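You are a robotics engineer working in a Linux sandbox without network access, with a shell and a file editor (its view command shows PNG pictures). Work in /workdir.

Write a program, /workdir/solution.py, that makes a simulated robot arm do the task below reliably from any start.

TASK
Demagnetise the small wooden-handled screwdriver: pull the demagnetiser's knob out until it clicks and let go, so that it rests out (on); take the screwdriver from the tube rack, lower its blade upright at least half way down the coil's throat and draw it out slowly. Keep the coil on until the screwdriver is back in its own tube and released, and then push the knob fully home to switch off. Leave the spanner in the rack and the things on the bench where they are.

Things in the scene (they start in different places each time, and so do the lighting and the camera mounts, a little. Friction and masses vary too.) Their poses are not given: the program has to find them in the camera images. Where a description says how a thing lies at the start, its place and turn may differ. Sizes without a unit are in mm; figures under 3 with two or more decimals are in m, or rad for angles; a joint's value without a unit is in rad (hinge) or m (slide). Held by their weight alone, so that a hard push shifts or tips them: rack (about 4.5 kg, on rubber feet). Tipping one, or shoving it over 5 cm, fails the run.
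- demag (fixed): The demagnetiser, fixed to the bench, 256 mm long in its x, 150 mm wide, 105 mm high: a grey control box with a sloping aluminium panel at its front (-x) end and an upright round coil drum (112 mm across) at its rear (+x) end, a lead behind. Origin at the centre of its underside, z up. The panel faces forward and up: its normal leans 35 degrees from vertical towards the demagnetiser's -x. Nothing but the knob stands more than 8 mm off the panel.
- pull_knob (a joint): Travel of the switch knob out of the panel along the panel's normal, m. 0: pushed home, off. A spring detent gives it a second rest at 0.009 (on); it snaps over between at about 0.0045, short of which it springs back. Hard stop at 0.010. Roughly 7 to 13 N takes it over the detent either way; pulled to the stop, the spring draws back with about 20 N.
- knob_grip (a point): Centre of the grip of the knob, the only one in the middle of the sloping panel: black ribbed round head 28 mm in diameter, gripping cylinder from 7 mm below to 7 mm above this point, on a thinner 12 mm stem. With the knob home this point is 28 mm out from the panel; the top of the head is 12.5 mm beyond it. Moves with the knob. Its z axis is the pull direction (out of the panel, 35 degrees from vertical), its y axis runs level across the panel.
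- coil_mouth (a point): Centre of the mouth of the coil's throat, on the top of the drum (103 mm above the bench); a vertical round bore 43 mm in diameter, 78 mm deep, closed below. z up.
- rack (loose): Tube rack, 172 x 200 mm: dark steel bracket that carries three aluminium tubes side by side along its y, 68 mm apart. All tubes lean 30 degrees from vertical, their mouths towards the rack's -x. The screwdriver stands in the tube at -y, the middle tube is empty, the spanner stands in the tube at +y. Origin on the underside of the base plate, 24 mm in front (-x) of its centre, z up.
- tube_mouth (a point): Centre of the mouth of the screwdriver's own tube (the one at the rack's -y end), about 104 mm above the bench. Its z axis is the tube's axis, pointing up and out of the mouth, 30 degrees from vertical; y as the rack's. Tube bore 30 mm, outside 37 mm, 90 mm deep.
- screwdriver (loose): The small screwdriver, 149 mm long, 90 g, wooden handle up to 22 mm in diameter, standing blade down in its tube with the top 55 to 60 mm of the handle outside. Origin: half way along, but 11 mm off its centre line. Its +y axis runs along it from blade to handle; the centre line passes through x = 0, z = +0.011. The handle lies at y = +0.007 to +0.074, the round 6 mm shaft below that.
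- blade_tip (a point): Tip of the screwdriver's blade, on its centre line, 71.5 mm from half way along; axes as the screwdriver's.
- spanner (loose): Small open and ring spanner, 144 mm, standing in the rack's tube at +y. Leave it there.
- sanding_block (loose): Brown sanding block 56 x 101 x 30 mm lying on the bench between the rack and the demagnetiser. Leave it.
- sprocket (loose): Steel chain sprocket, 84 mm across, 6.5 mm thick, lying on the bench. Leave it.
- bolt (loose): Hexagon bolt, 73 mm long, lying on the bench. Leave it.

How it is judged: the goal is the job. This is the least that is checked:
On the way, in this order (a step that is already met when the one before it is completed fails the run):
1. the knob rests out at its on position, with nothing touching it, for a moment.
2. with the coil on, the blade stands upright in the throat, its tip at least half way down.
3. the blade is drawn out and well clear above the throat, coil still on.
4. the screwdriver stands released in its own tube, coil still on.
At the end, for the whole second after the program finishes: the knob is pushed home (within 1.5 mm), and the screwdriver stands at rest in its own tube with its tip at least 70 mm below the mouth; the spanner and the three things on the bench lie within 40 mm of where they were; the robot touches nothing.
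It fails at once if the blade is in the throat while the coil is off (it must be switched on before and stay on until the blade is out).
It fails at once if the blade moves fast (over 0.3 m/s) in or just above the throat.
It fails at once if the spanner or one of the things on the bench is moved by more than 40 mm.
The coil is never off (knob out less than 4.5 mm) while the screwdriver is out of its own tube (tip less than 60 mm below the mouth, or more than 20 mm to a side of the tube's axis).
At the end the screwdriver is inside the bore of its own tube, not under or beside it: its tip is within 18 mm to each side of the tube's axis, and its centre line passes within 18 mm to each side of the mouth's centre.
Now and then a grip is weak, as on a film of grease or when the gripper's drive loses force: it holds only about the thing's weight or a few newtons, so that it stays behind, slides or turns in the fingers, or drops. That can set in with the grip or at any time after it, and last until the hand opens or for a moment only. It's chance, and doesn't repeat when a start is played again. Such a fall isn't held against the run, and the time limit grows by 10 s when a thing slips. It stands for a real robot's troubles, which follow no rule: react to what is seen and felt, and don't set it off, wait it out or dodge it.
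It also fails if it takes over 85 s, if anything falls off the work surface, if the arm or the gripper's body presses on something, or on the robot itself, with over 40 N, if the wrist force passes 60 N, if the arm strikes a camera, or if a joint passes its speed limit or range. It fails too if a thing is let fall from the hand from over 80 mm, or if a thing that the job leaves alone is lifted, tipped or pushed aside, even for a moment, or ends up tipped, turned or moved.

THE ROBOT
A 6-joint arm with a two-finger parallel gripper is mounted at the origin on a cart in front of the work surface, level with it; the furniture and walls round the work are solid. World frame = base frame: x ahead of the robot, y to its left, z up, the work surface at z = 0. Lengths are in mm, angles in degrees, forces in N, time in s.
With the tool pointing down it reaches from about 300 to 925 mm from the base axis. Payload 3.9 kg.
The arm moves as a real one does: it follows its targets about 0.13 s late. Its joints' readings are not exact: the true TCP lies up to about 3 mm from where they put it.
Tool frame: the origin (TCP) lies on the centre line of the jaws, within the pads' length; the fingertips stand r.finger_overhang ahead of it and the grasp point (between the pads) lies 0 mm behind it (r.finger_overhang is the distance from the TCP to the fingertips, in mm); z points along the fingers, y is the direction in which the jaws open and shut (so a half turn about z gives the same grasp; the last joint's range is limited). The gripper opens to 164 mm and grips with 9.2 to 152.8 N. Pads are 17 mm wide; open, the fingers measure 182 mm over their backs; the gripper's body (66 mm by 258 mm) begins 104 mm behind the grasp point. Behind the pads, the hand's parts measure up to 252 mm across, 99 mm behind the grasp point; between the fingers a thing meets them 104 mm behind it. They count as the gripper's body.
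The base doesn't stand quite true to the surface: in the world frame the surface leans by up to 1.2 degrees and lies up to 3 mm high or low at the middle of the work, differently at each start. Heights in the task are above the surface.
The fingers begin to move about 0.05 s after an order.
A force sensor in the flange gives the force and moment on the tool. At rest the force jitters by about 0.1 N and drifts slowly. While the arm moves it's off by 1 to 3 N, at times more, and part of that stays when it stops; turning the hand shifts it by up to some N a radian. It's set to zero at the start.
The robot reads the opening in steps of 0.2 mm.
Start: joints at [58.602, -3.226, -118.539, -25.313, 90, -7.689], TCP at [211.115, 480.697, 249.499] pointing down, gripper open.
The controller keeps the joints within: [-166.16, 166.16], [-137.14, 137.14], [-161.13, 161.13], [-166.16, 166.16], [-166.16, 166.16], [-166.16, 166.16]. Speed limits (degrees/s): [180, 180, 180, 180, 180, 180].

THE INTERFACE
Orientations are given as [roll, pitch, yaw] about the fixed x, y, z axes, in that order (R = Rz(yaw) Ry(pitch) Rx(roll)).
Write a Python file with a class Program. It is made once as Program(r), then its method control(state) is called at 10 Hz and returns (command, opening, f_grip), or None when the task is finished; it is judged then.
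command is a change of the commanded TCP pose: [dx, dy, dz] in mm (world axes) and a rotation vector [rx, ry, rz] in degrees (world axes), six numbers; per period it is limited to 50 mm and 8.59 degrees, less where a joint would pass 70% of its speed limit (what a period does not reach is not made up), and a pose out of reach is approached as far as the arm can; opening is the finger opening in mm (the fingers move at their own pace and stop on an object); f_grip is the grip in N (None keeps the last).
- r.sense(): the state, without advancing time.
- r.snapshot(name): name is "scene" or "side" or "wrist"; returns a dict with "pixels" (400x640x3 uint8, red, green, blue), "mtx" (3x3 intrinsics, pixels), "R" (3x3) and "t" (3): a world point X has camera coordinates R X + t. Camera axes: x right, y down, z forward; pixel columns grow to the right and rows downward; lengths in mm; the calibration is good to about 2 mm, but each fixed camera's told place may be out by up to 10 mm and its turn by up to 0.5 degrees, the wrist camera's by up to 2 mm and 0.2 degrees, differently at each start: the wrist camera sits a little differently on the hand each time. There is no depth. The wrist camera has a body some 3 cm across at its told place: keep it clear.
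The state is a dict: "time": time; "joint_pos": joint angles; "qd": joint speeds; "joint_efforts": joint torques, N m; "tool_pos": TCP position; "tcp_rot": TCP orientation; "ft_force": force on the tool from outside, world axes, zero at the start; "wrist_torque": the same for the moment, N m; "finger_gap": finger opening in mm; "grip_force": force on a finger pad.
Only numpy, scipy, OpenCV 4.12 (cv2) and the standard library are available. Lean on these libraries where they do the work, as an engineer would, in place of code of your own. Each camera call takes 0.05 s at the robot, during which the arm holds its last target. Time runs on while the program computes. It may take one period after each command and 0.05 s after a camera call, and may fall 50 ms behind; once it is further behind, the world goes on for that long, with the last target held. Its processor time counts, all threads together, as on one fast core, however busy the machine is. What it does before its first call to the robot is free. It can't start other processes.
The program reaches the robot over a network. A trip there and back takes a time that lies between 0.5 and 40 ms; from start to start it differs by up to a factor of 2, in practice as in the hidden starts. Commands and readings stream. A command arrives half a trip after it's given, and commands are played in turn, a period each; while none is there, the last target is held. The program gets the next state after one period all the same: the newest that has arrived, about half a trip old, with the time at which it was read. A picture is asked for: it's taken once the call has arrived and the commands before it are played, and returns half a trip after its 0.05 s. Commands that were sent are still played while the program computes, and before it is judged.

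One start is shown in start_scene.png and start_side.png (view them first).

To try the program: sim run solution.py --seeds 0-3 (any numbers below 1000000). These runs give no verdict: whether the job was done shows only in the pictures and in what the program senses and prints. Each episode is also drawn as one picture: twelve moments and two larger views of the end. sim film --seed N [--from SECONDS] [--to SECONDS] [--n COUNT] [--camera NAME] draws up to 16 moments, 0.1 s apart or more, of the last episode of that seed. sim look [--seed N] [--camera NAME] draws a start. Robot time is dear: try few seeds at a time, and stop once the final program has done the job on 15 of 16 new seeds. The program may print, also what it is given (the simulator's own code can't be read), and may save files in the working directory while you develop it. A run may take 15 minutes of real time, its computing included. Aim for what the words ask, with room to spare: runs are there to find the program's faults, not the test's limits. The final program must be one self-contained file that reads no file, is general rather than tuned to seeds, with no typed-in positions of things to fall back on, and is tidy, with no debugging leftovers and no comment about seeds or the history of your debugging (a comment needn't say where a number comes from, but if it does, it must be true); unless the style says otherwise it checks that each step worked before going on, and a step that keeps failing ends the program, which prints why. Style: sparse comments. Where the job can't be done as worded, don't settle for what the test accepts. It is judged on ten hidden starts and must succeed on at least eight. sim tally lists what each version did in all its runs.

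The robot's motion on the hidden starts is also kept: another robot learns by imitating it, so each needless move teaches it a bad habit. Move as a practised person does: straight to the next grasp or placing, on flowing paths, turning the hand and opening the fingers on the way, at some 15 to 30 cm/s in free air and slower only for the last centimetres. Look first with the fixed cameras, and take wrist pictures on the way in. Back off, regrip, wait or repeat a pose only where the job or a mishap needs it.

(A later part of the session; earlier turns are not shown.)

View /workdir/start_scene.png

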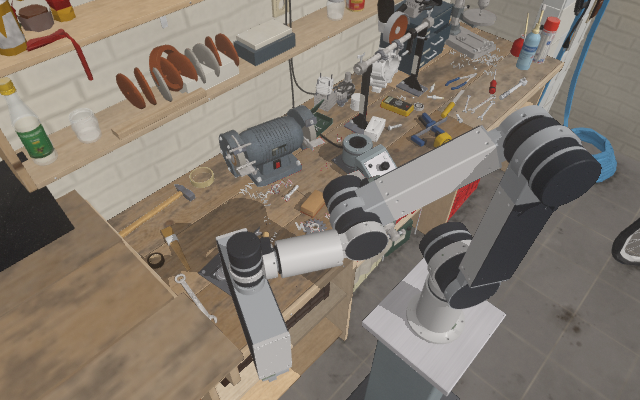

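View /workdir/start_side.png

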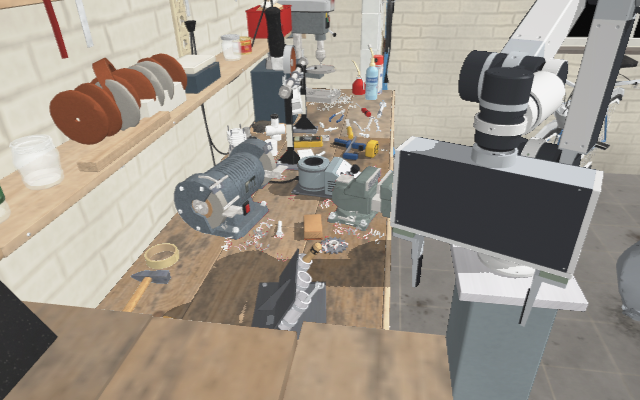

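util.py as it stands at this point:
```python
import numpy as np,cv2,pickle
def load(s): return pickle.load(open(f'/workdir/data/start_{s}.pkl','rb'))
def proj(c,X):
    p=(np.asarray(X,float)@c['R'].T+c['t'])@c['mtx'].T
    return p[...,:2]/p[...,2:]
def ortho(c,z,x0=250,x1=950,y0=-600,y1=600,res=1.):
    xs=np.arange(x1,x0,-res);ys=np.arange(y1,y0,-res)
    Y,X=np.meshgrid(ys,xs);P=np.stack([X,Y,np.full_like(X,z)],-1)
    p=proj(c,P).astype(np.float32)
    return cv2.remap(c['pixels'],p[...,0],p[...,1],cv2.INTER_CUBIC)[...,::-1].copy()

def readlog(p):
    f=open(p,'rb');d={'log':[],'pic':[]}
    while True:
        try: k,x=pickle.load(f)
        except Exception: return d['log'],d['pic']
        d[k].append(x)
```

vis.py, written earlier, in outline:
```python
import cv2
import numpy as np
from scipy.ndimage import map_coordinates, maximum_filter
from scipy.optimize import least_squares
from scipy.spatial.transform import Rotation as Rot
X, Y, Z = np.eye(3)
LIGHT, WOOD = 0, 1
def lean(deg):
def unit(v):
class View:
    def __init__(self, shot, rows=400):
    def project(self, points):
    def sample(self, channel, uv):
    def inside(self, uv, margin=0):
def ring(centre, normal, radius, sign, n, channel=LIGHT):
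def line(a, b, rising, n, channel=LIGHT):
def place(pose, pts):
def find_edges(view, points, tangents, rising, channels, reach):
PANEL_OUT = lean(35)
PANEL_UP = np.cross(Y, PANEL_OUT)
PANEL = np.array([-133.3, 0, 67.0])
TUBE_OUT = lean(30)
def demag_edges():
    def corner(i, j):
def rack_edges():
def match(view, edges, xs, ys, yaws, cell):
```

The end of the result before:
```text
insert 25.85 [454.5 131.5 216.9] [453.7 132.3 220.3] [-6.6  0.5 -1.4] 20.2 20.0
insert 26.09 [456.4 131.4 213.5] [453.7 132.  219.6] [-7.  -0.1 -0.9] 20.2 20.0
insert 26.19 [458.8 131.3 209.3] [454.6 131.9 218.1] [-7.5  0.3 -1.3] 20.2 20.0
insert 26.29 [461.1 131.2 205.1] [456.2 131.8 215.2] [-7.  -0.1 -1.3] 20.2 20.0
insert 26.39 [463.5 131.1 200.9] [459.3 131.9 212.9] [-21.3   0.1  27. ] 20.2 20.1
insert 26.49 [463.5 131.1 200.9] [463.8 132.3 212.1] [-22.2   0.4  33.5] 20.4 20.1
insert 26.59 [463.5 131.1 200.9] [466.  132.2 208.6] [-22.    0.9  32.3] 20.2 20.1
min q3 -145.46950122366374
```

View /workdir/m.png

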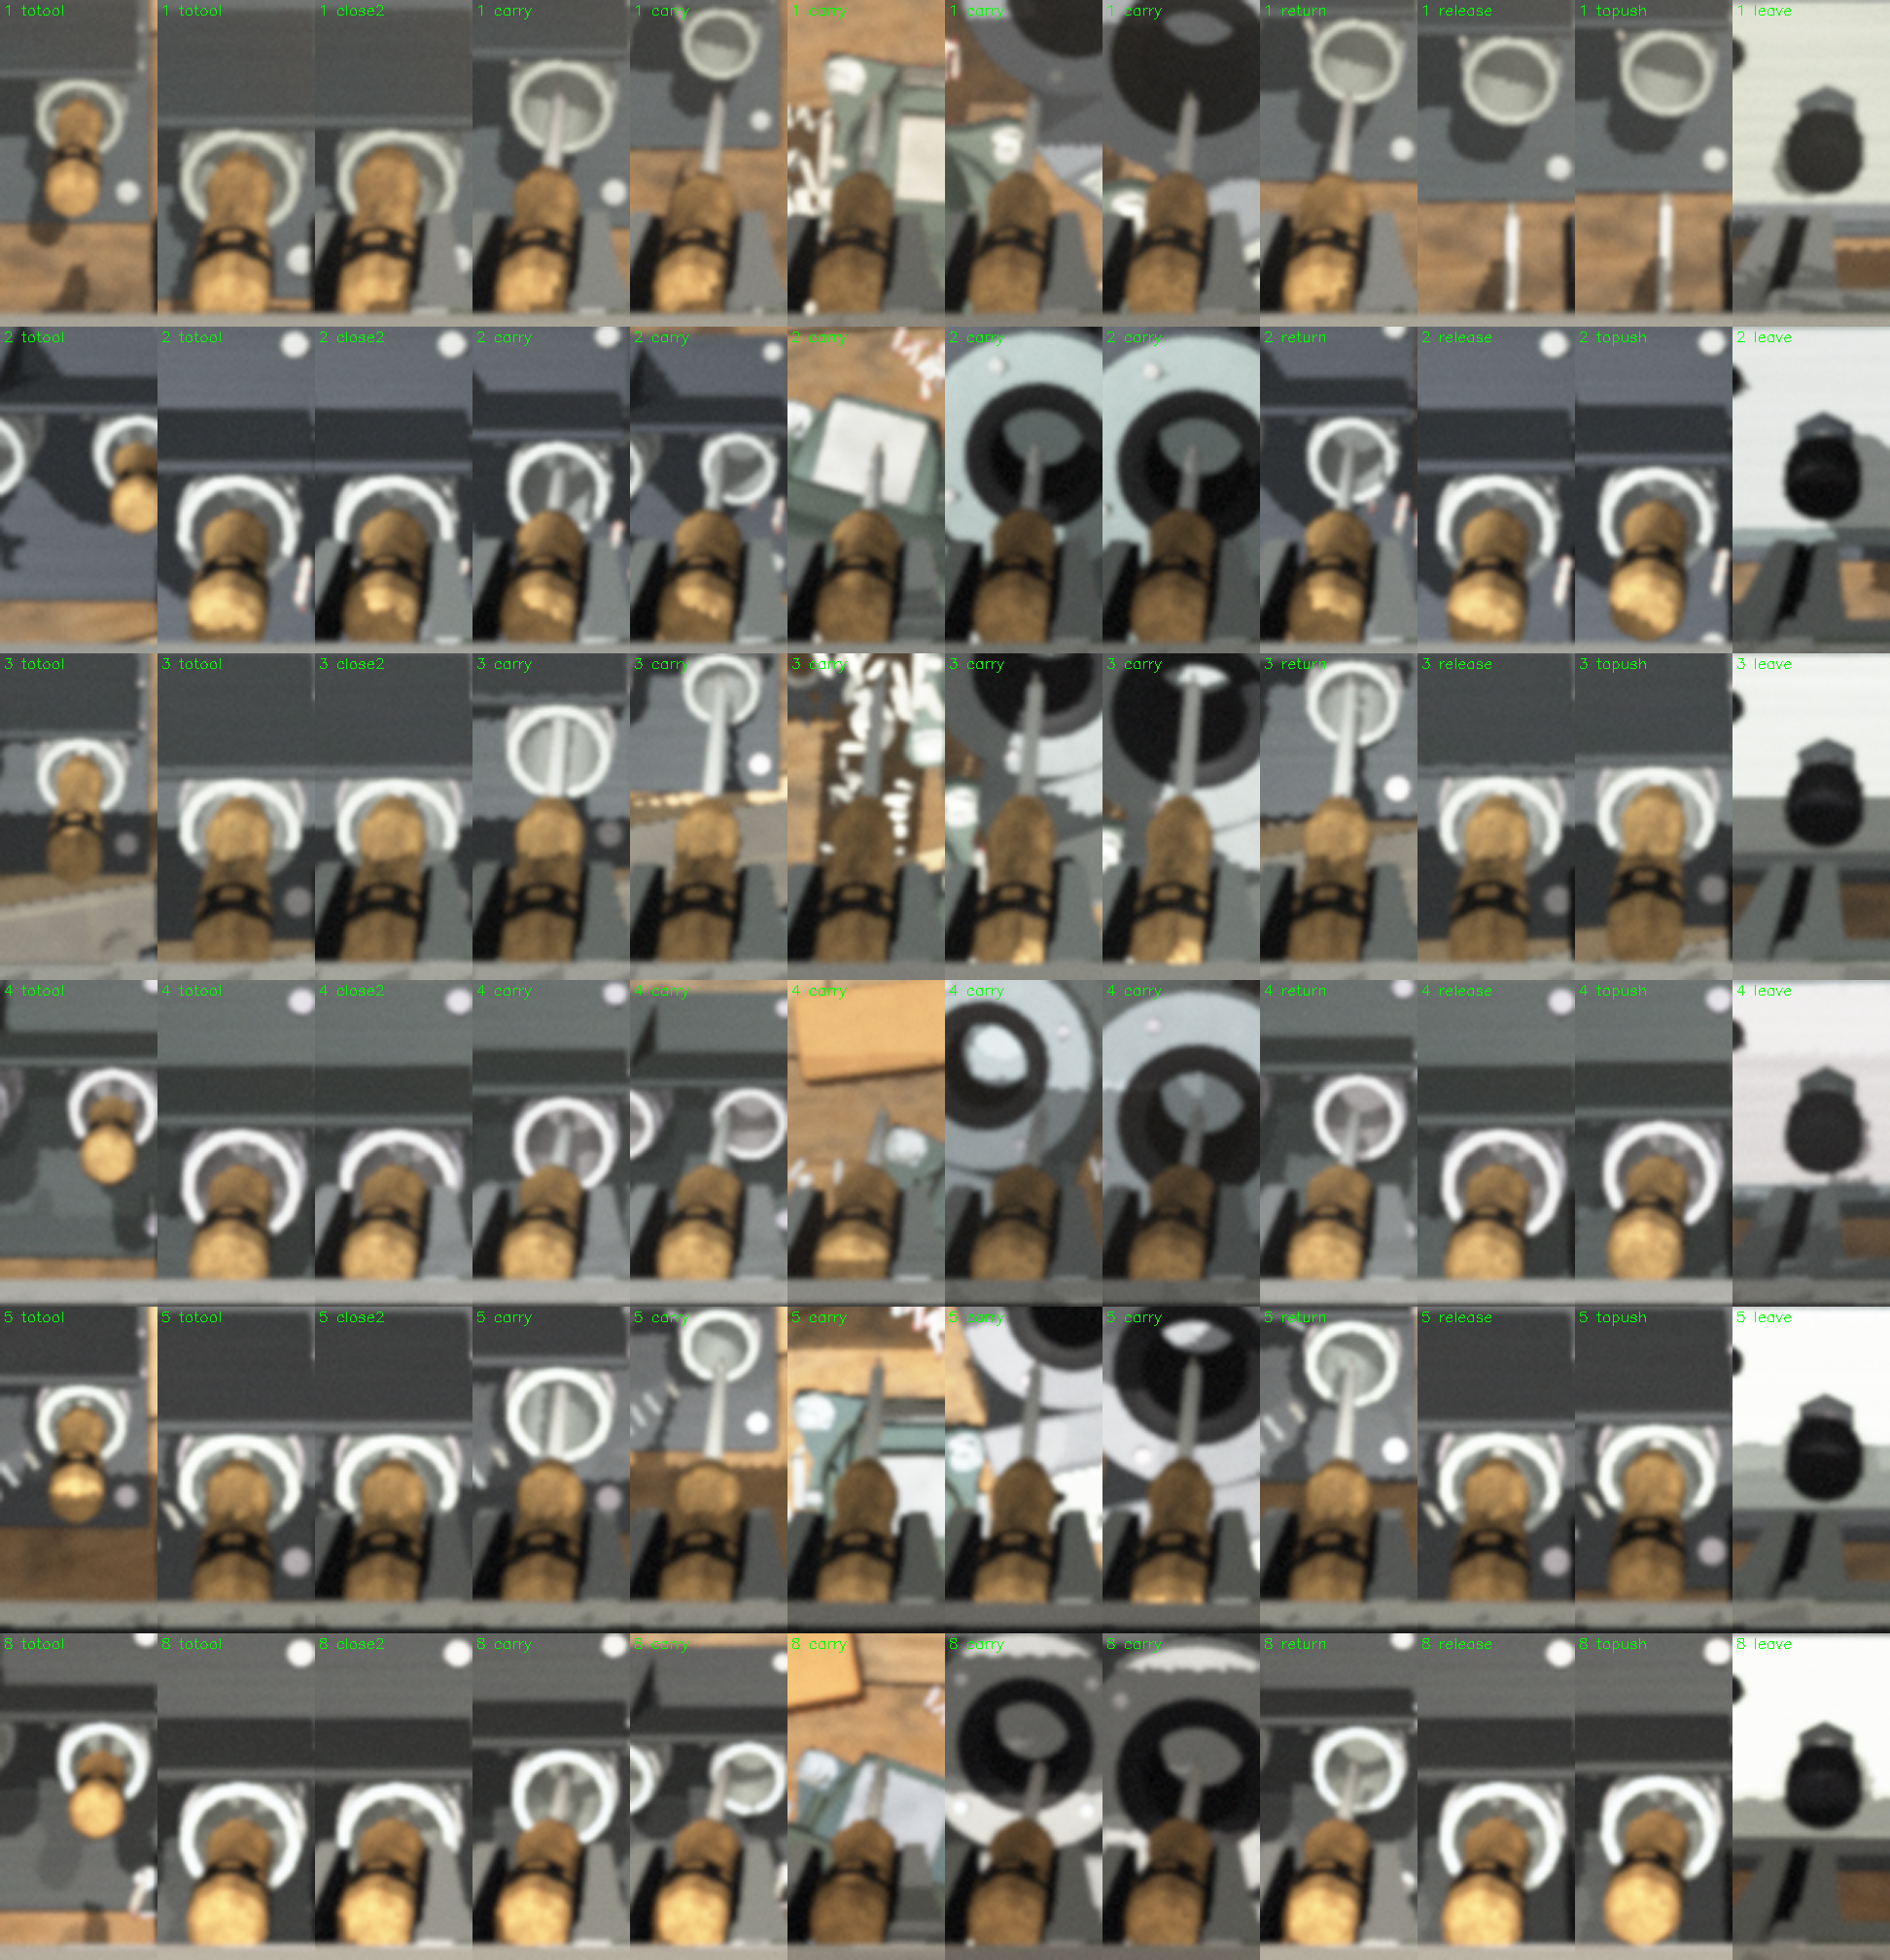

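```bash
cd /workdir; cat > tour3.py <<'E'
exec(open('/workdir/v1.py').read())
class Program(Program):
    def run(s):
        s.op=60
        for p in (hand([440,190,250],-25,0),hand([560,130,215],-30,0),hand([480,240,210],0,0)+[0,0,0,-20,0,0],hand([480,20,220],0,0)+[0,0,0,20,0,0]):
            for left in s.glide(lambda:[p],[250],[]): yield
            yield from s.wait(3);s.shot('wrist')
E
sim run tour3.py --seeds 1;  mv data/new.pkl data/prof.pkl; python3 -c "
from util import *
log,pics=readlog('data/prof.pkl');o=[]
for p in pics:
    c=p[2];u=proj(c,[503,129,132]);print(u);M=np.array([[8,0,240-8*u[0]],[0,8,400-8*u[1]]]);o.append(cv2.warpAffine(c['pixels'][...,::-1].copy(),M,(480,800),flags=cv2.INTER_CUBIC))
cv2.imwrite('m.png',np.hstack(o))"; sim film --seed 1 --n 1 >/dev/null
```

View /workdir/m.png

View /workdir/pics/film_28_1.png

```text
seed 1: ran (9.17 s)
  peaks (forces smoothed over 0.04 s; joint_speed as a share of its limit): {'wrist_N': 1.7, 'joint_speed': 0.27}
seed 1 drawn, picture: /workdir/pics/film_34_1.png
1 run
[364.66182839 103.52476551]
[306.47008741 210.34988377]
[372.29022191 182.47788805]
[245.14701464 181.30480416]
```

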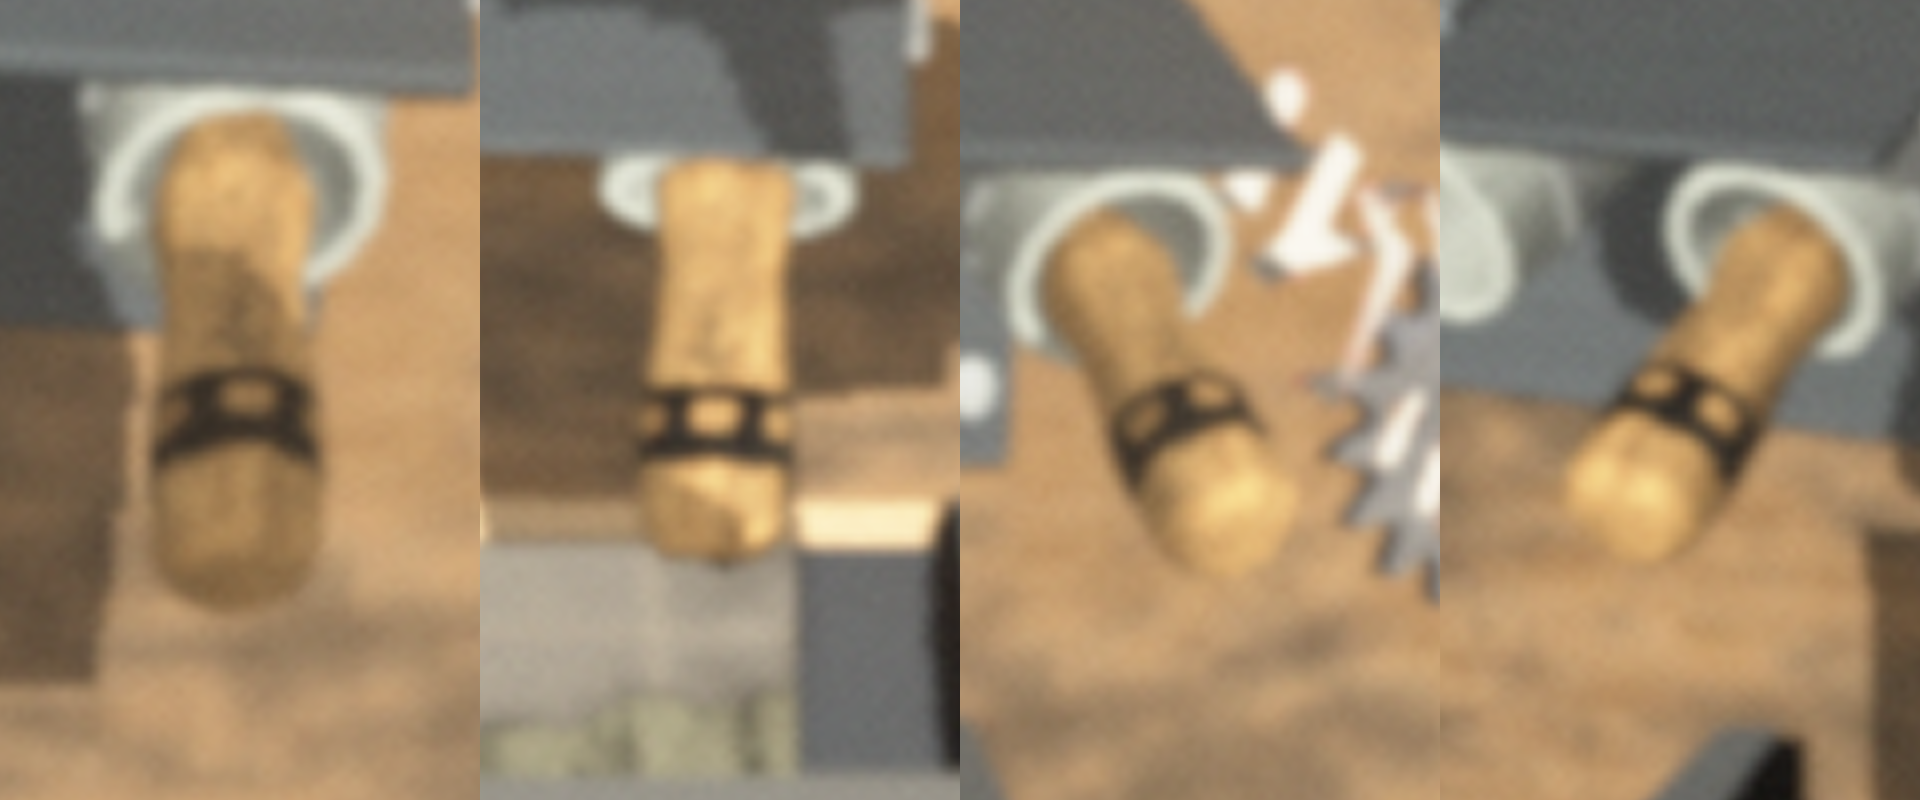

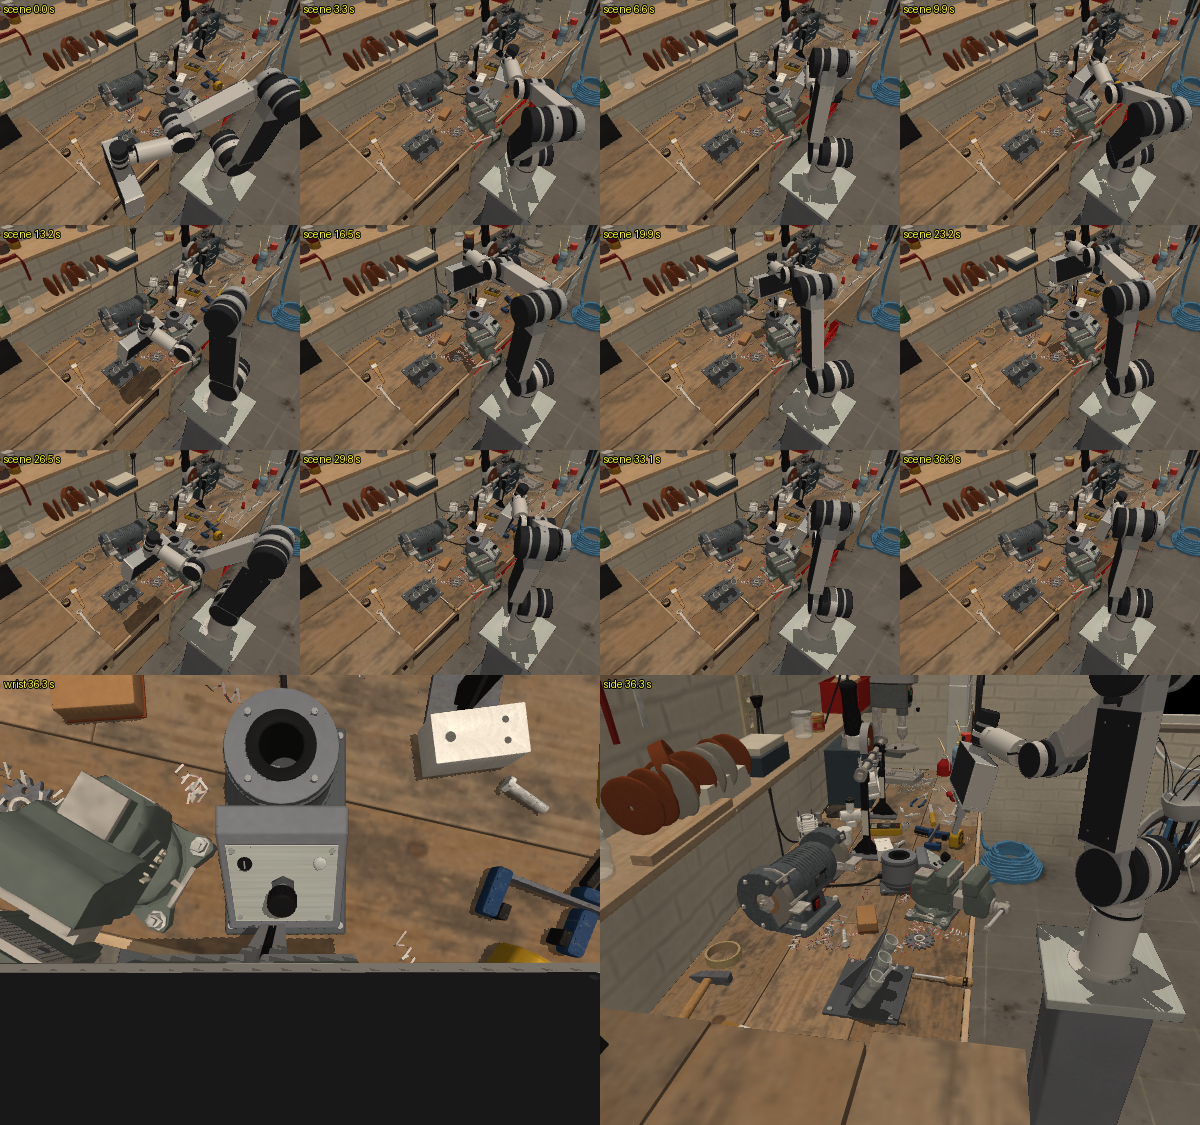

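```bash
cd /workdir; cat > vis2.py <<'E'
from vis import *
HANDLE = np.array([[78.5, 4.5], [81, 7], [85, 8.8], [91, 9.7], [105, 8.8], [122, 10], [135, 10.5], [142, 9.3], [146, 6]])
def look_up(view, points):
    uv = view.project(points).astype(np.float32)
    values = cv2.remap(view.both, uv, None, cv2.INTER_LINEAR, borderMode=cv2.BORDER_REPLICATE)
    return values[..., 0], values[..., 1], view.inside(uv)

def tool_score(view, tips, axes, blade=True, detail=False):
    sight = unit(view.eye - tips - 90 * axes)
    side = unit(np.cross(axes, sight))
    ahead = np.cross(sight, side)
    facing = np.cross(side, axes)
    cos = np.sum(axes * sight, 1, keepdims=True)
    sin = np.sqrt(1 - cos ** 2)
    def at(s, across=0, up=0, along=0):
        basis = np.stack([axes, side, facing, ahead], 1)
        shape = (len(tips), np.broadcast(s, across, up, along).shape[-1])
        return look_up(view, tips[:, None] + np.stack([np.broadcast_to(c, shape) for c in (s, across, up, along)], -1) @ basis)
    def vote(contrast, seen, full):
        return np.mean(np.tanh(contrast / full) * seen, 1)
    def end(sign):
        k = np.argmax(sign * HANDLE[:, 0] * sin + HANDLE[:, 1] * np.abs(cos), 1)[:, None]
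        s, reach = HANDLE[k, 0], sign * HANDLE[k, 1] * np.abs(cos)
        across = np.array([-1.5, 1.5])
        _, inner, _ = at(s, across, 0, reach - 1.5 * sign)
        _, outer, seen = at(s, across, 0, reach + 1.5 * sign)
        return vote(inner - outer, seen, 0.4), s + reach / sin
    T = {}
    T['neck'], shoulder = end(-1)
    T['butt'], _ = end(1)
    across = np.array([-7, -4, 0, 4, 7.0])
    up = np.sqrt(10.2 ** 2 - across ** 2)
    dark, _, seen = at(127, across, up)
    gap = 5 * sin + 2
    T['band'] = 1.5 * vote(np.minimum(at(127, across, up, gap)[0], at(127, across, up, -gap)[0]) - dark, seen, 0.5)
    s = np.tile([88, 96, 112, 138], 2)
    rim = np.interp(s, *HANDLE.T) * np.repeat([-1, 1], 4)
    _, inner, _ = at(s, rim - 2 * np.sign(rim))
    _, outer, seen = at(s, rim + 2 * np.sign(rim))
    T['side'] = vote(inner - outer, seen, 0.4) + 0.5 * vote(inner - 0.3, seen, 0.2)
    if blade:
        s = np.c_[-3 / sin, 2.5 / sin, np.maximum(shoulder - 3 / sin, 5) * np.linspace(0.25, 1, 5)]
        (l0, w0, seen), (l1, w1, _), (l2, w2, _) = (at(s, a) for a in (0, -5, 5))
        bar = np.maximum(np.maximum(l0 - np.maximum(l1, l2), np.minimum(l1, l2) - l0), 0) + np.maximum(np.minimum(w1, w2) - w0, 0)
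        bar = np.tanh(bar / 0.25) * seen
        T['bar'] = 1.5 * bar[:, 2:].mean(1)
        T['tip'] = bar[:, 1] - bar[:, 0]
    return T if detail else sum(T.values())

def best_fit(score, low, high, count=1200):
    rng = np.random.default_rng(0)
    trials = rng.uniform(low, high, (count, len(low)))
    for spread in (0.07, 0.04, 0.02, 0.01):
        best = trials[np.argsort(-score(trials))[:20]]
        moves = rng.normal(0, spread, (400, len(low))) * np.subtract(high, low)
        trials = np.vstack([best, np.clip(np.tile(best, (20, 1)) + moves, low, high)])
    values = score(trials)
    return trials[values.argmax()], values.max()

def held(hold):
    angle, reach, x, y = np.moveaxis(hold, -1, 0)
    a = np.radians(angle)
    axis = -np.stack([np.sin(a), 0 * a, np.cos(a)], -1)
    return np.stack([x, y, 0 * a], -1) - reach[..., None] * axis, axis
E
sed -i 's/^        self.maps = \(.*\)$/        self.maps = \1\n        self.both = cv2.merge(self.maps)/' vis.py
cat > thold.py <<'E'
from util import *
from vis2 import *
import time,sys
np.set_printoptions(precision=1,suppress=True,linewidth=190)
def toolview(c,mount):
    return View(dict(c,R=mount[0],t=mount[1]),256)
def draw(v,tip,ax,box=(274,150,54,112),k=3):
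    x,y,w,h=box;im=cv2.resize(v.rgb.astype(np.uint8)[y:y+h,x:x+w,::-1],None,fx=k,fy=k,interpolation=cv2.INTER_CUBIC)
    sd=unit(np.cross(ax,v.eye-tip));f=np.cross(sd,ax)
    for P in [tip,tip+127*ax+10.2*f,tip+146*ax]+[tip+s*ax+r*sd*q for s,r in HANDLE for q in(-1,1)]:
        u=(v.project(P)-[x,y]+.5)*k;cv2.circle(im,tuple(u.astype(int)),1,(0,255,0),-1)
    return im
if __name__=='__main__':
  rows=[]
  for s in (0,1,2,3,4,5,8):
    log,pics=readlog(f'data/r{s}.pkl');W=[p for p in pics if p[0]=='wrist']
    p=[p for p in W if p[1]=='close2'][0];R=Rot.from_euler('xyz',p[3]['tcp_rot'],degrees=True).as_matrix();mount=(p[2]['R']@R,p[2]['R']@p[3]['tool_pos']+p[2]['t'])
    o=[];txt=''
    for p in [p for p in W if p[1] in('carry','dip','return')][-11:]:
        v=toolview(p[2],mount);t=time.time()
        h,sc=best_fit(lambda H:tool_score(v,*held(H))-.5*np.tanh(((H[:,1]-119)/10)**2),[-25,105,-10,-3.5],[45,145,10,3.5])
        t=time.time()-t;tip,ax=held(h);print(s,p[1],h,tip,'%.2f %.3f'%(sc,t),{k:round(float(x[0]),2) for k,x in tool_score(v,tip[None],ax[None],detail=True).items()})
        o.append(draw(v,tip,ax,(274,150,54,108),2.7))
    rows.append(np.hstack(o+[o[0]*0]*(11-len(o))))
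  cv2.imwrite('m.png',np.vstack(rows))
E
python3 thold.py
```

View /workdir/m.png

```text
0 carry [-18.6 119.6   0.1   0.3] [-38.1   0.3 113.3] 4.22 0.021 {'neck': 0.61, 'butt': 0.66, 'band': 0.34, 'side': 0.26, 'bar': 1.41, 'tip': 0.96}
0 carry [-18.3 116.3  -0.1   0.2] [-36.7   0.2 110.4] 4.24 0.021 {'neck': 0.64, 'butt': 0.68, 'band': 0.32, 'side': 0.25, 'bar': 1.42, 'tip': 0.97}
0 carry [-18.6 117.9   0.3   0.2] [-37.3   0.2 111.8] 4.24 0.022 {'neck': 0.64, 'butt': 0.59, 'band': 0.37, 'side': 0.26, 'bar': 1.41, 'tip': 0.97}
0 carry [  5.1 118.9  -2.9   0.1] [  7.7   0.1 118.5] 4.32 0.022 {'neck': 0.59, 'butt': 0.0, 'band': 0.85, 'side': 0.68, 'bar': 1.44, 'tip': 0.75}
0 carry [  5.6 116.9  -2.   -0.2] [  9.4  -0.2 116.3] 4.10 0.020 {'neck': 0.5, 'butt': 0.0, 'band': 0.9, 'side': 0.64, 'bar': 1.18, 'tip': 0.9}
0 carry [  5.4 119.3  -3.1  -0. ] [  8.   -0.  118.8] 4.74 0.021 {'neck': 0.61, 'butt': 0.0, 'band': 0.92, 'side': 0.8, 'bar': 1.42, 'tip': 0.99}
0 carry [  2.5 118.6  -3.   -0. ] [  2.1  -0.  118.5] 4.27 0.019 {'neck': 0.6, 'butt': 0.0, 'band': 0.88, 'side': 0.81, 'bar': 1.49, 'tip': 0.5}
0 dip [-18.5 118.4   0.1   0.2] [-37.4   0.2 112.3] 3.89 0.019 {'neck': 0.62, 'butt': 0.59, 'band': 0.2, 'side': 0.18, 'bar': 1.37, 'tip': 0.94}
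0 return [-18.4 115.9  -0.    0.2] [-36.6   0.2 110. ] 4.23 0.019 {'neck': 0.63, 'butt': 0.66, 'band': 0.33, 'side': 0.29, 'bar': 1.41, 'tip': 0.96}
1 carry [ 12.5 120.7  -3.   -2.5] [ 23.1  -2.5 117.8] 3.83 0.022 {'neck': 0.65, 'butt': 0.0, 'band': 0.87, 'side': 0.98, 'bar': 0.62, 'tip': 0.73}
1 carry [ 10.9 118.7  -2.7  -1.6] [ 19.8  -1.6 116.6] 4.43 0.020 {'neck': 0.67, 'butt': 0.0, 'band': 0.94, 'side': 0.64, 'bar': 1.36, 'tip': 0.82}
1 carry [-15.5 118.5  -8.2  -1. ] [-39.9  -1.  114.2] 3.52 0.019 {'neck': 0.1, 'butt': 0.0, 'band': 0.33, 'side': 0.79, 'bar': 1.43, 'tip': 0.87}
1 carry [-18.4 117.4  -8.7  -1.4] [-45.8  -1.4 111.4] 3.40 0.019 {'neck': 0.21, 'butt': 0.35, 'band': 0.14, 'side': 0.8, 'bar': 1.24, 'tip': 0.66}
1 carry [-18.9 117.2  -7.9  -1.2] [-45.8  -1.2 110.9] 3.45 0.020 {'neck': 0.25, 'butt': 0.68, 'band': 0.19, 'side': 0.6, 'bar': 1.23, 'tip': 0.53}
1 carry [ 12.8 116.4  -1.2  -1.2] [ 24.7  -1.2 113.5] 4.24 0.021 {'neck': 0.51, 'butt': 0.0, 'band': 0.9, 'side': 0.77, 'bar': 1.27, 'tip': 0.81}
1 dip [ 11.5 117.2  -1.8  -1.9] [ 21.7  -1.9 114.9] 4.78 0.023 {'neck': 0.65, 'butt': 0.0, 'band': 0.9, 'side': 0.83, 'bar': 1.49, 'tip': 0.91}
1 return [ 10.3 121.6  -3.9  -1.7] [ 17.9  -1.7 119.6] 4.62 0.021 {'neck': 0.7, 'butt': 0.0, 'band': 0.88, 'side': 0.67, 'bar': 1.42, 'tip': 0.98}
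2 carry [  6.  119.2  -3.8  -1. ] [  8.6  -1.  118.6] 4.33 0.022 {'neck': 0.73, 'butt': 0.0, 'band': 0.82, 'side': 0.86, 'bar': 1.18, 'tip': 0.75}
2 carry [-18.8 120.9  -0.8   0.1] [-39.6   0.1 114.5] 4.00 0.019 {'neck': 0.59, 'butt': 0.54, 'band': 0.27, 'side': 0.27, 'bar': 1.37, 'tip': 0.97}
2 carry [-18.9 116.5  -0.6   0.4] [-38.3   0.4 110.2] 4.07 0.020 {'neck': 0.56, 'butt': 0.56, 'band': 0.36, 'side': 0.27, 'bar': 1.39, 'tip': 0.96}
2 carry [  7.4 119.1  -3.7  -0.2] [ 11.6  -0.2 118.1] 4.16 0.021 {'neck': 0.67, 'butt': 0.0, 'band': 0.84, 'side': 0.8, 'bar': 1.28, 'tip': 0.57}
2 carry [-19.1 119.2  -0.4  -0. ] [-39.3  -0.  112.6] 3.74 0.021 {'neck': 0.63, 'butt': 0.49, 'band': 0.02, 'side': 0.2, 'bar': 1.44, 'tip': 0.96}
2 carry [  7.3 117.7  -2.8  -0.5] [ 12.1  -0.5 116.7] 4.19 0.020 {'neck': 0.61, 'butt': 0.0, 'band': 0.83, 'side': 0.76, 'bar': 1.13, 'tip': 0.87}
2 carry [  4.6 118.5  -3.4  -0.5] [  6.1  -0.5 118.1] 4.54 0.020 {'neck': 0.61, 'butt': 0.0, 'band': 0.79, 'side': 0.76, 'bar': 1.46, 'tip': 0.92}
2 carry [  3.4 117.6  -3.4  -1. ] [  3.6  -1.  117.4] 4.16 0.018 {'neck': 0.34, 'butt': 0.0, 'band': 0.73, 'side': 0.75, 'bar': 1.48, 'tip': 0.87}
2 dip [-18.7 115.8  -0.9   0.3] [-38.    0.3 109.7] 3.80 0.020 {'neck': 0.59, 'butt': 0.6, 'band': 0.2, 'side': 0.19, 'bar': 1.36, 'tip': 0.92}
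2 return [  6.5 118.7  -3.4  -0.9] [ 10.1  -0.9 118. ] 4.18 0.019 {'neck': 0.73, 'butt': 0.0, 'band': 0.83, 'side': 0.85, 'bar': 0.96, 'tip': 0.8}
3 carry [-25.  113.3   8.4   1.8] [-39.5   1.8 102.7] 3.96 0.019 {'neck': 0.24, 'butt': 0.52, 'band': 0.28, 'side': 0.77, 'bar': 1.41, 'tip': 0.9}
3 carry [ 24.9 119.4  -1.4  -0.7] [ 48.9  -0.7 108.3] 3.96 0.019 {'neck': 0.67, 'butt': 0.0, 'band': 0.88, 'side': 0.91, 'bar': 1.21, 'tip': 0.29}
3 carry [ 26.4 119.4  -1.5  -0.5] [ 51.6  -0.5 107. ] 4.32 0.019 {'neck': 0.64, 'butt': 0.0, 'band': 0.94, 'side': 0.77, 'bar': 1.48, 'tip': 0.48}
3 carry [ 29.3 122.6  -4.3  -0.3] [ 55.8  -0.3 106.8] 4.02 0.020 {'neck': 0.65, 'butt': 0.0, 'band': 0.94, 'side': 0.69, 'bar': 0.85, 'tip': 0.96}
3 carry [-24.8 115.5   8.1   1.8] [-40.3   1.8 104.8] 4.19 0.019 {'neck': 0.28, 'butt': 0.53, 'band': 0.39, 'side': 0.71, 'bar': 1.42, 'tip': 0.92}
3 carry [ 27.4 117.4   0.4   0.1] [ 54.5   0.1 104.2] 4.35 0.019 {'neck': 0.65, 'butt': 0.0, 'band': 0.89, 'side': 0.85, 'bar': 1.0, 'tip': 0.98}
3 carry [ 24.5 120.5  -2.3  -0.4] [ 47.7  -0.4 109.6] 4.73 0.019 {'neck': 0.54, 'butt': 0.0, 'band': 0.82, 'side': 0.97, 'bar': 1.43, 'tip': 0.98}
3 dip [  9.8 117.5   7.6  -0.6] [ 27.7  -0.6 115.8] 3.90 0.019 {'neck': 0.65, 'butt': 0.29, 'band': 0.02, 'side': 0.82, 'bar': 1.37, 'tip': 0.75}
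3 return [ 26.2 120.8  -2.6  -0.8] [ 50.8  -0.8 108.4] 4.16 0.019 {'neck': 0.72, 'butt': 0.0, 'band': 0.95, 'side': 0.8, 'bar': 1.13, 'tip': 0.57}
4 carry [  4.9 119.7  -3.2  -0.3] [  7.1  -0.3 119.3] 4.06 0.022 {'neck': 0.65, 'butt': 0.0, 'band': 0.81, 'side': 0.86, 'bar': 1.11, 'tip': 0.64}
4 carry [  6.3 121.   -4.   -0.4] [  9.2  -0.4 120.3] 4.00 0.021 {'neck': 0.6, 'butt': 0.0, 'band': 0.73, 'side': 0.84, 'bar': 0.92, 'tip': 0.94}
4 carry [-18.9 120.1   0.8  -0.7] [-38.2  -0.7 113.6] 3.47 0.022 {'neck': 0.6, 'butt': 0.33, 'band': -0.02, 'side': 0.3, 'bar': 1.31, 'tip': 0.96}
4 carry [-20.5 116.5  -8.5  -0.3] [-49.2  -0.3 109.1] 3.58 0.020 {'neck': 0.49, 'butt': 0.64, 'band': 0.33, 'side': 0.31, 'bar': 1.11, 'tip': 0.72}
4 carry [  5.5 118.7  -2.9   0.5] [  8.4   0.5 118.2] 3.52 0.023 {'neck': 0.55, 'butt': 0.0, 'band': 0.61, 'side': 0.48, 'bar': 1.14, 'tip': 0.75}
4 carry [-16.  120.2  -6.3   1.4] [-39.4   1.4 115.6] 2.94 0.020 {'neck': 0.11, 'butt': 0.3, 'band': -0.01, 'side': 0.63, 'bar': 1.21, 'tip': 0.7}
4 carry [  0.7 118.   -3.   -0.3] [ -1.6  -0.3 118. ] 4.05 0.020 {'neck': 0.29, 'butt': 0.0, 'band': 0.63, 'side': 0.71, 'bar': 1.44, 'tip': 0.98}
4 dip [-18.9 120.3   0.6  -0.6] [-38.3  -0.6 113.8] 3.02 0.018 {'neck': 0.55, 'butt': 0.34, 'band': -0.06, 'side': 0.1, 'bar': 1.18, 'tip': 0.92}
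4 return [  4.4 119.5  -3.2  -0.2] [  5.9  -0.2 119.2] 3.70 0.019 {'neck': 0.7, 'butt': 0.0, 'band': 0.78, 'side': 0.86, 'bar': 0.67, 'tip': 0.69}
5 carry [-17.4 117.1   0.6   0.3] [-34.5   0.3 111.8] 3.81 0.020 {'neck': 0.65, 'butt': 0.49, 'band': 0.05, 'side': 0.27, 'bar': 1.42, 'tip': 0.95}
5 carry [ 17.8 119.3  -0.6  -0.7] [ 35.8  -0.7 113.6] 4.05 0.019 {'neck': 0.68, 'butt': 0.0, 'band': 0.87, 'side': 0.6, 'bar': 1.29, 'tip': 0.61}
5 carry [ 17.8 117.2   0.6  -0.4] [ 36.3  -0.4 111.6] 3.89 0.020 {'neck': 0.64, 'butt': 0.0, 'band': 0.9, 'side': 0.5, 'bar': 1.02, 'tip': 0.85}
5 carry [ 19.8 121.9  -2.1  -0.1] [ 39.1  -0.1 114.7] 3.82 0.020 {'neck': 0.6, 'butt': 0.0, 'band': 0.9, 'side': 0.85, 'bar': 0.74, 'tip': 0.76}
5 carry [ 18.1 118.9  -0.5  -0.3] [ 36.3  -0.3 113. ] 4.03 0.019 {'neck': 0.65, 'butt': 0.0, 'band': 0.91, 'side': 0.7, 'bar': 0.84, 'tip': 0.93}
5 carry [ 20.9 119.4  -1.    0.2] [ 41.6   0.2 111.5] 4.64 0.019 {'neck': 0.58, 'butt': 0.0, 'band': 0.92, 'side': 0.73, 'bar': 1.45, 'tip': 0.97}
5 dip [  5.1 116.    8.2  -1. ] [ 18.6  -1.  115.5] 4.25 0.019 {'neck': 0.65, 'butt': 0.74, 'band': -0.14, 'side': 0.66, 'bar': 1.48, 'tip': 0.91}
5 return [-17.6 117.6   1.4   0.1] [-34.2   0.1 112.1] 3.69 0.018 {'neck': 0.6, 'butt': 0.49, 'band': 0.11, 'side': 0.2, 'bar': 1.4, 'tip': 0.9}
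8 carry [  0.9 116.6  -2.4  -0.9] [ -0.5  -0.9 116.6] 4.39 0.019 {'neck': 0.61, 'butt': 0.0, 'band': 0.81, 'side': 1.07, 'bar': 1.04, 'tip': 0.88}
8 carry [  6.3 121.4  -4.1  -1.3] [  9.3  -1.3 120.6] 4.28 0.019 {'neck': 0.59, 'butt': 0.0, 'band': 0.89, 'side': 1.05, 'bar': 0.81, 'tip': 0.97}
8 carry [-24.7 118.4  -7.4  -1.3] [-56.8  -1.3 107.6] 4.08 0.020 {'neck': 0.63, 'butt': 0.57, 'band': 0.62, 'side': 0.47, 'bar': 1.1, 'tip': 0.7}
8 carry [  4.3 117.1  -2.8  -0.6] [  5.9  -0.6 116.8] 4.27 0.022 {'neck': 0.72, 'butt': 0.0, 'band': 0.76, 'side': 0.96, 'bar': 1.02, 'tip': 0.83}
8 carry [-19.1 118.1   0.1  -0.7] [-38.6  -0.7 111.6] 3.40 0.021 {'neck': 0.54, 'butt': 0.57, 'band': 0.08, 'side': 0.27, 'bar': 1.06, 'tip': 0.88}
8 carry [  4.8 118.9  -3.4  -0.6] [  6.6  -0.6 118.5] 4.31 0.019 {'neck': 0.52, 'butt': 0.0, 'band': 0.8, 'side': 0.71, 'bar': 1.39, 'tip': 0.89}
8 carry [  5.4 119.   -3.4  -0.7] [  7.7  -0.7 118.5] 4.36 0.019 {'neck': 0.57, 'butt': 0.0, 'band': 0.82, 'side': 0.9, 'bar': 1.12, 'tip': 0.95}
8 carry [  1.9 118.9  -3.4  -0.8] [  0.5  -0.8 118.8] 4.74 0.020 {'neck': 0.53, 'butt': 0.0, 'band': 0.81, 'side': 0.95, 'bar': 1.49, 'tip': 0.96}
8 dip [-19.1 118.5  -0.1  -0.8] [-38.8  -0.8 112. ] 3.29 0.021 {'neck': 0.55, 'butt': 0.58, 'band': 0.09, 'side': 0.27, 'bar': 0.98, 'tip': 0.8}
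8 return [-19.1 118.5  -0.1  -0.8] [-38.8  -0.8 112. ] 3.79 0.020 {'neck': 0.54, 'butt': 0.64, 'band': 0.21, 'side': 0.35, 'bar': 1.12, 'tip': 0.92}
```

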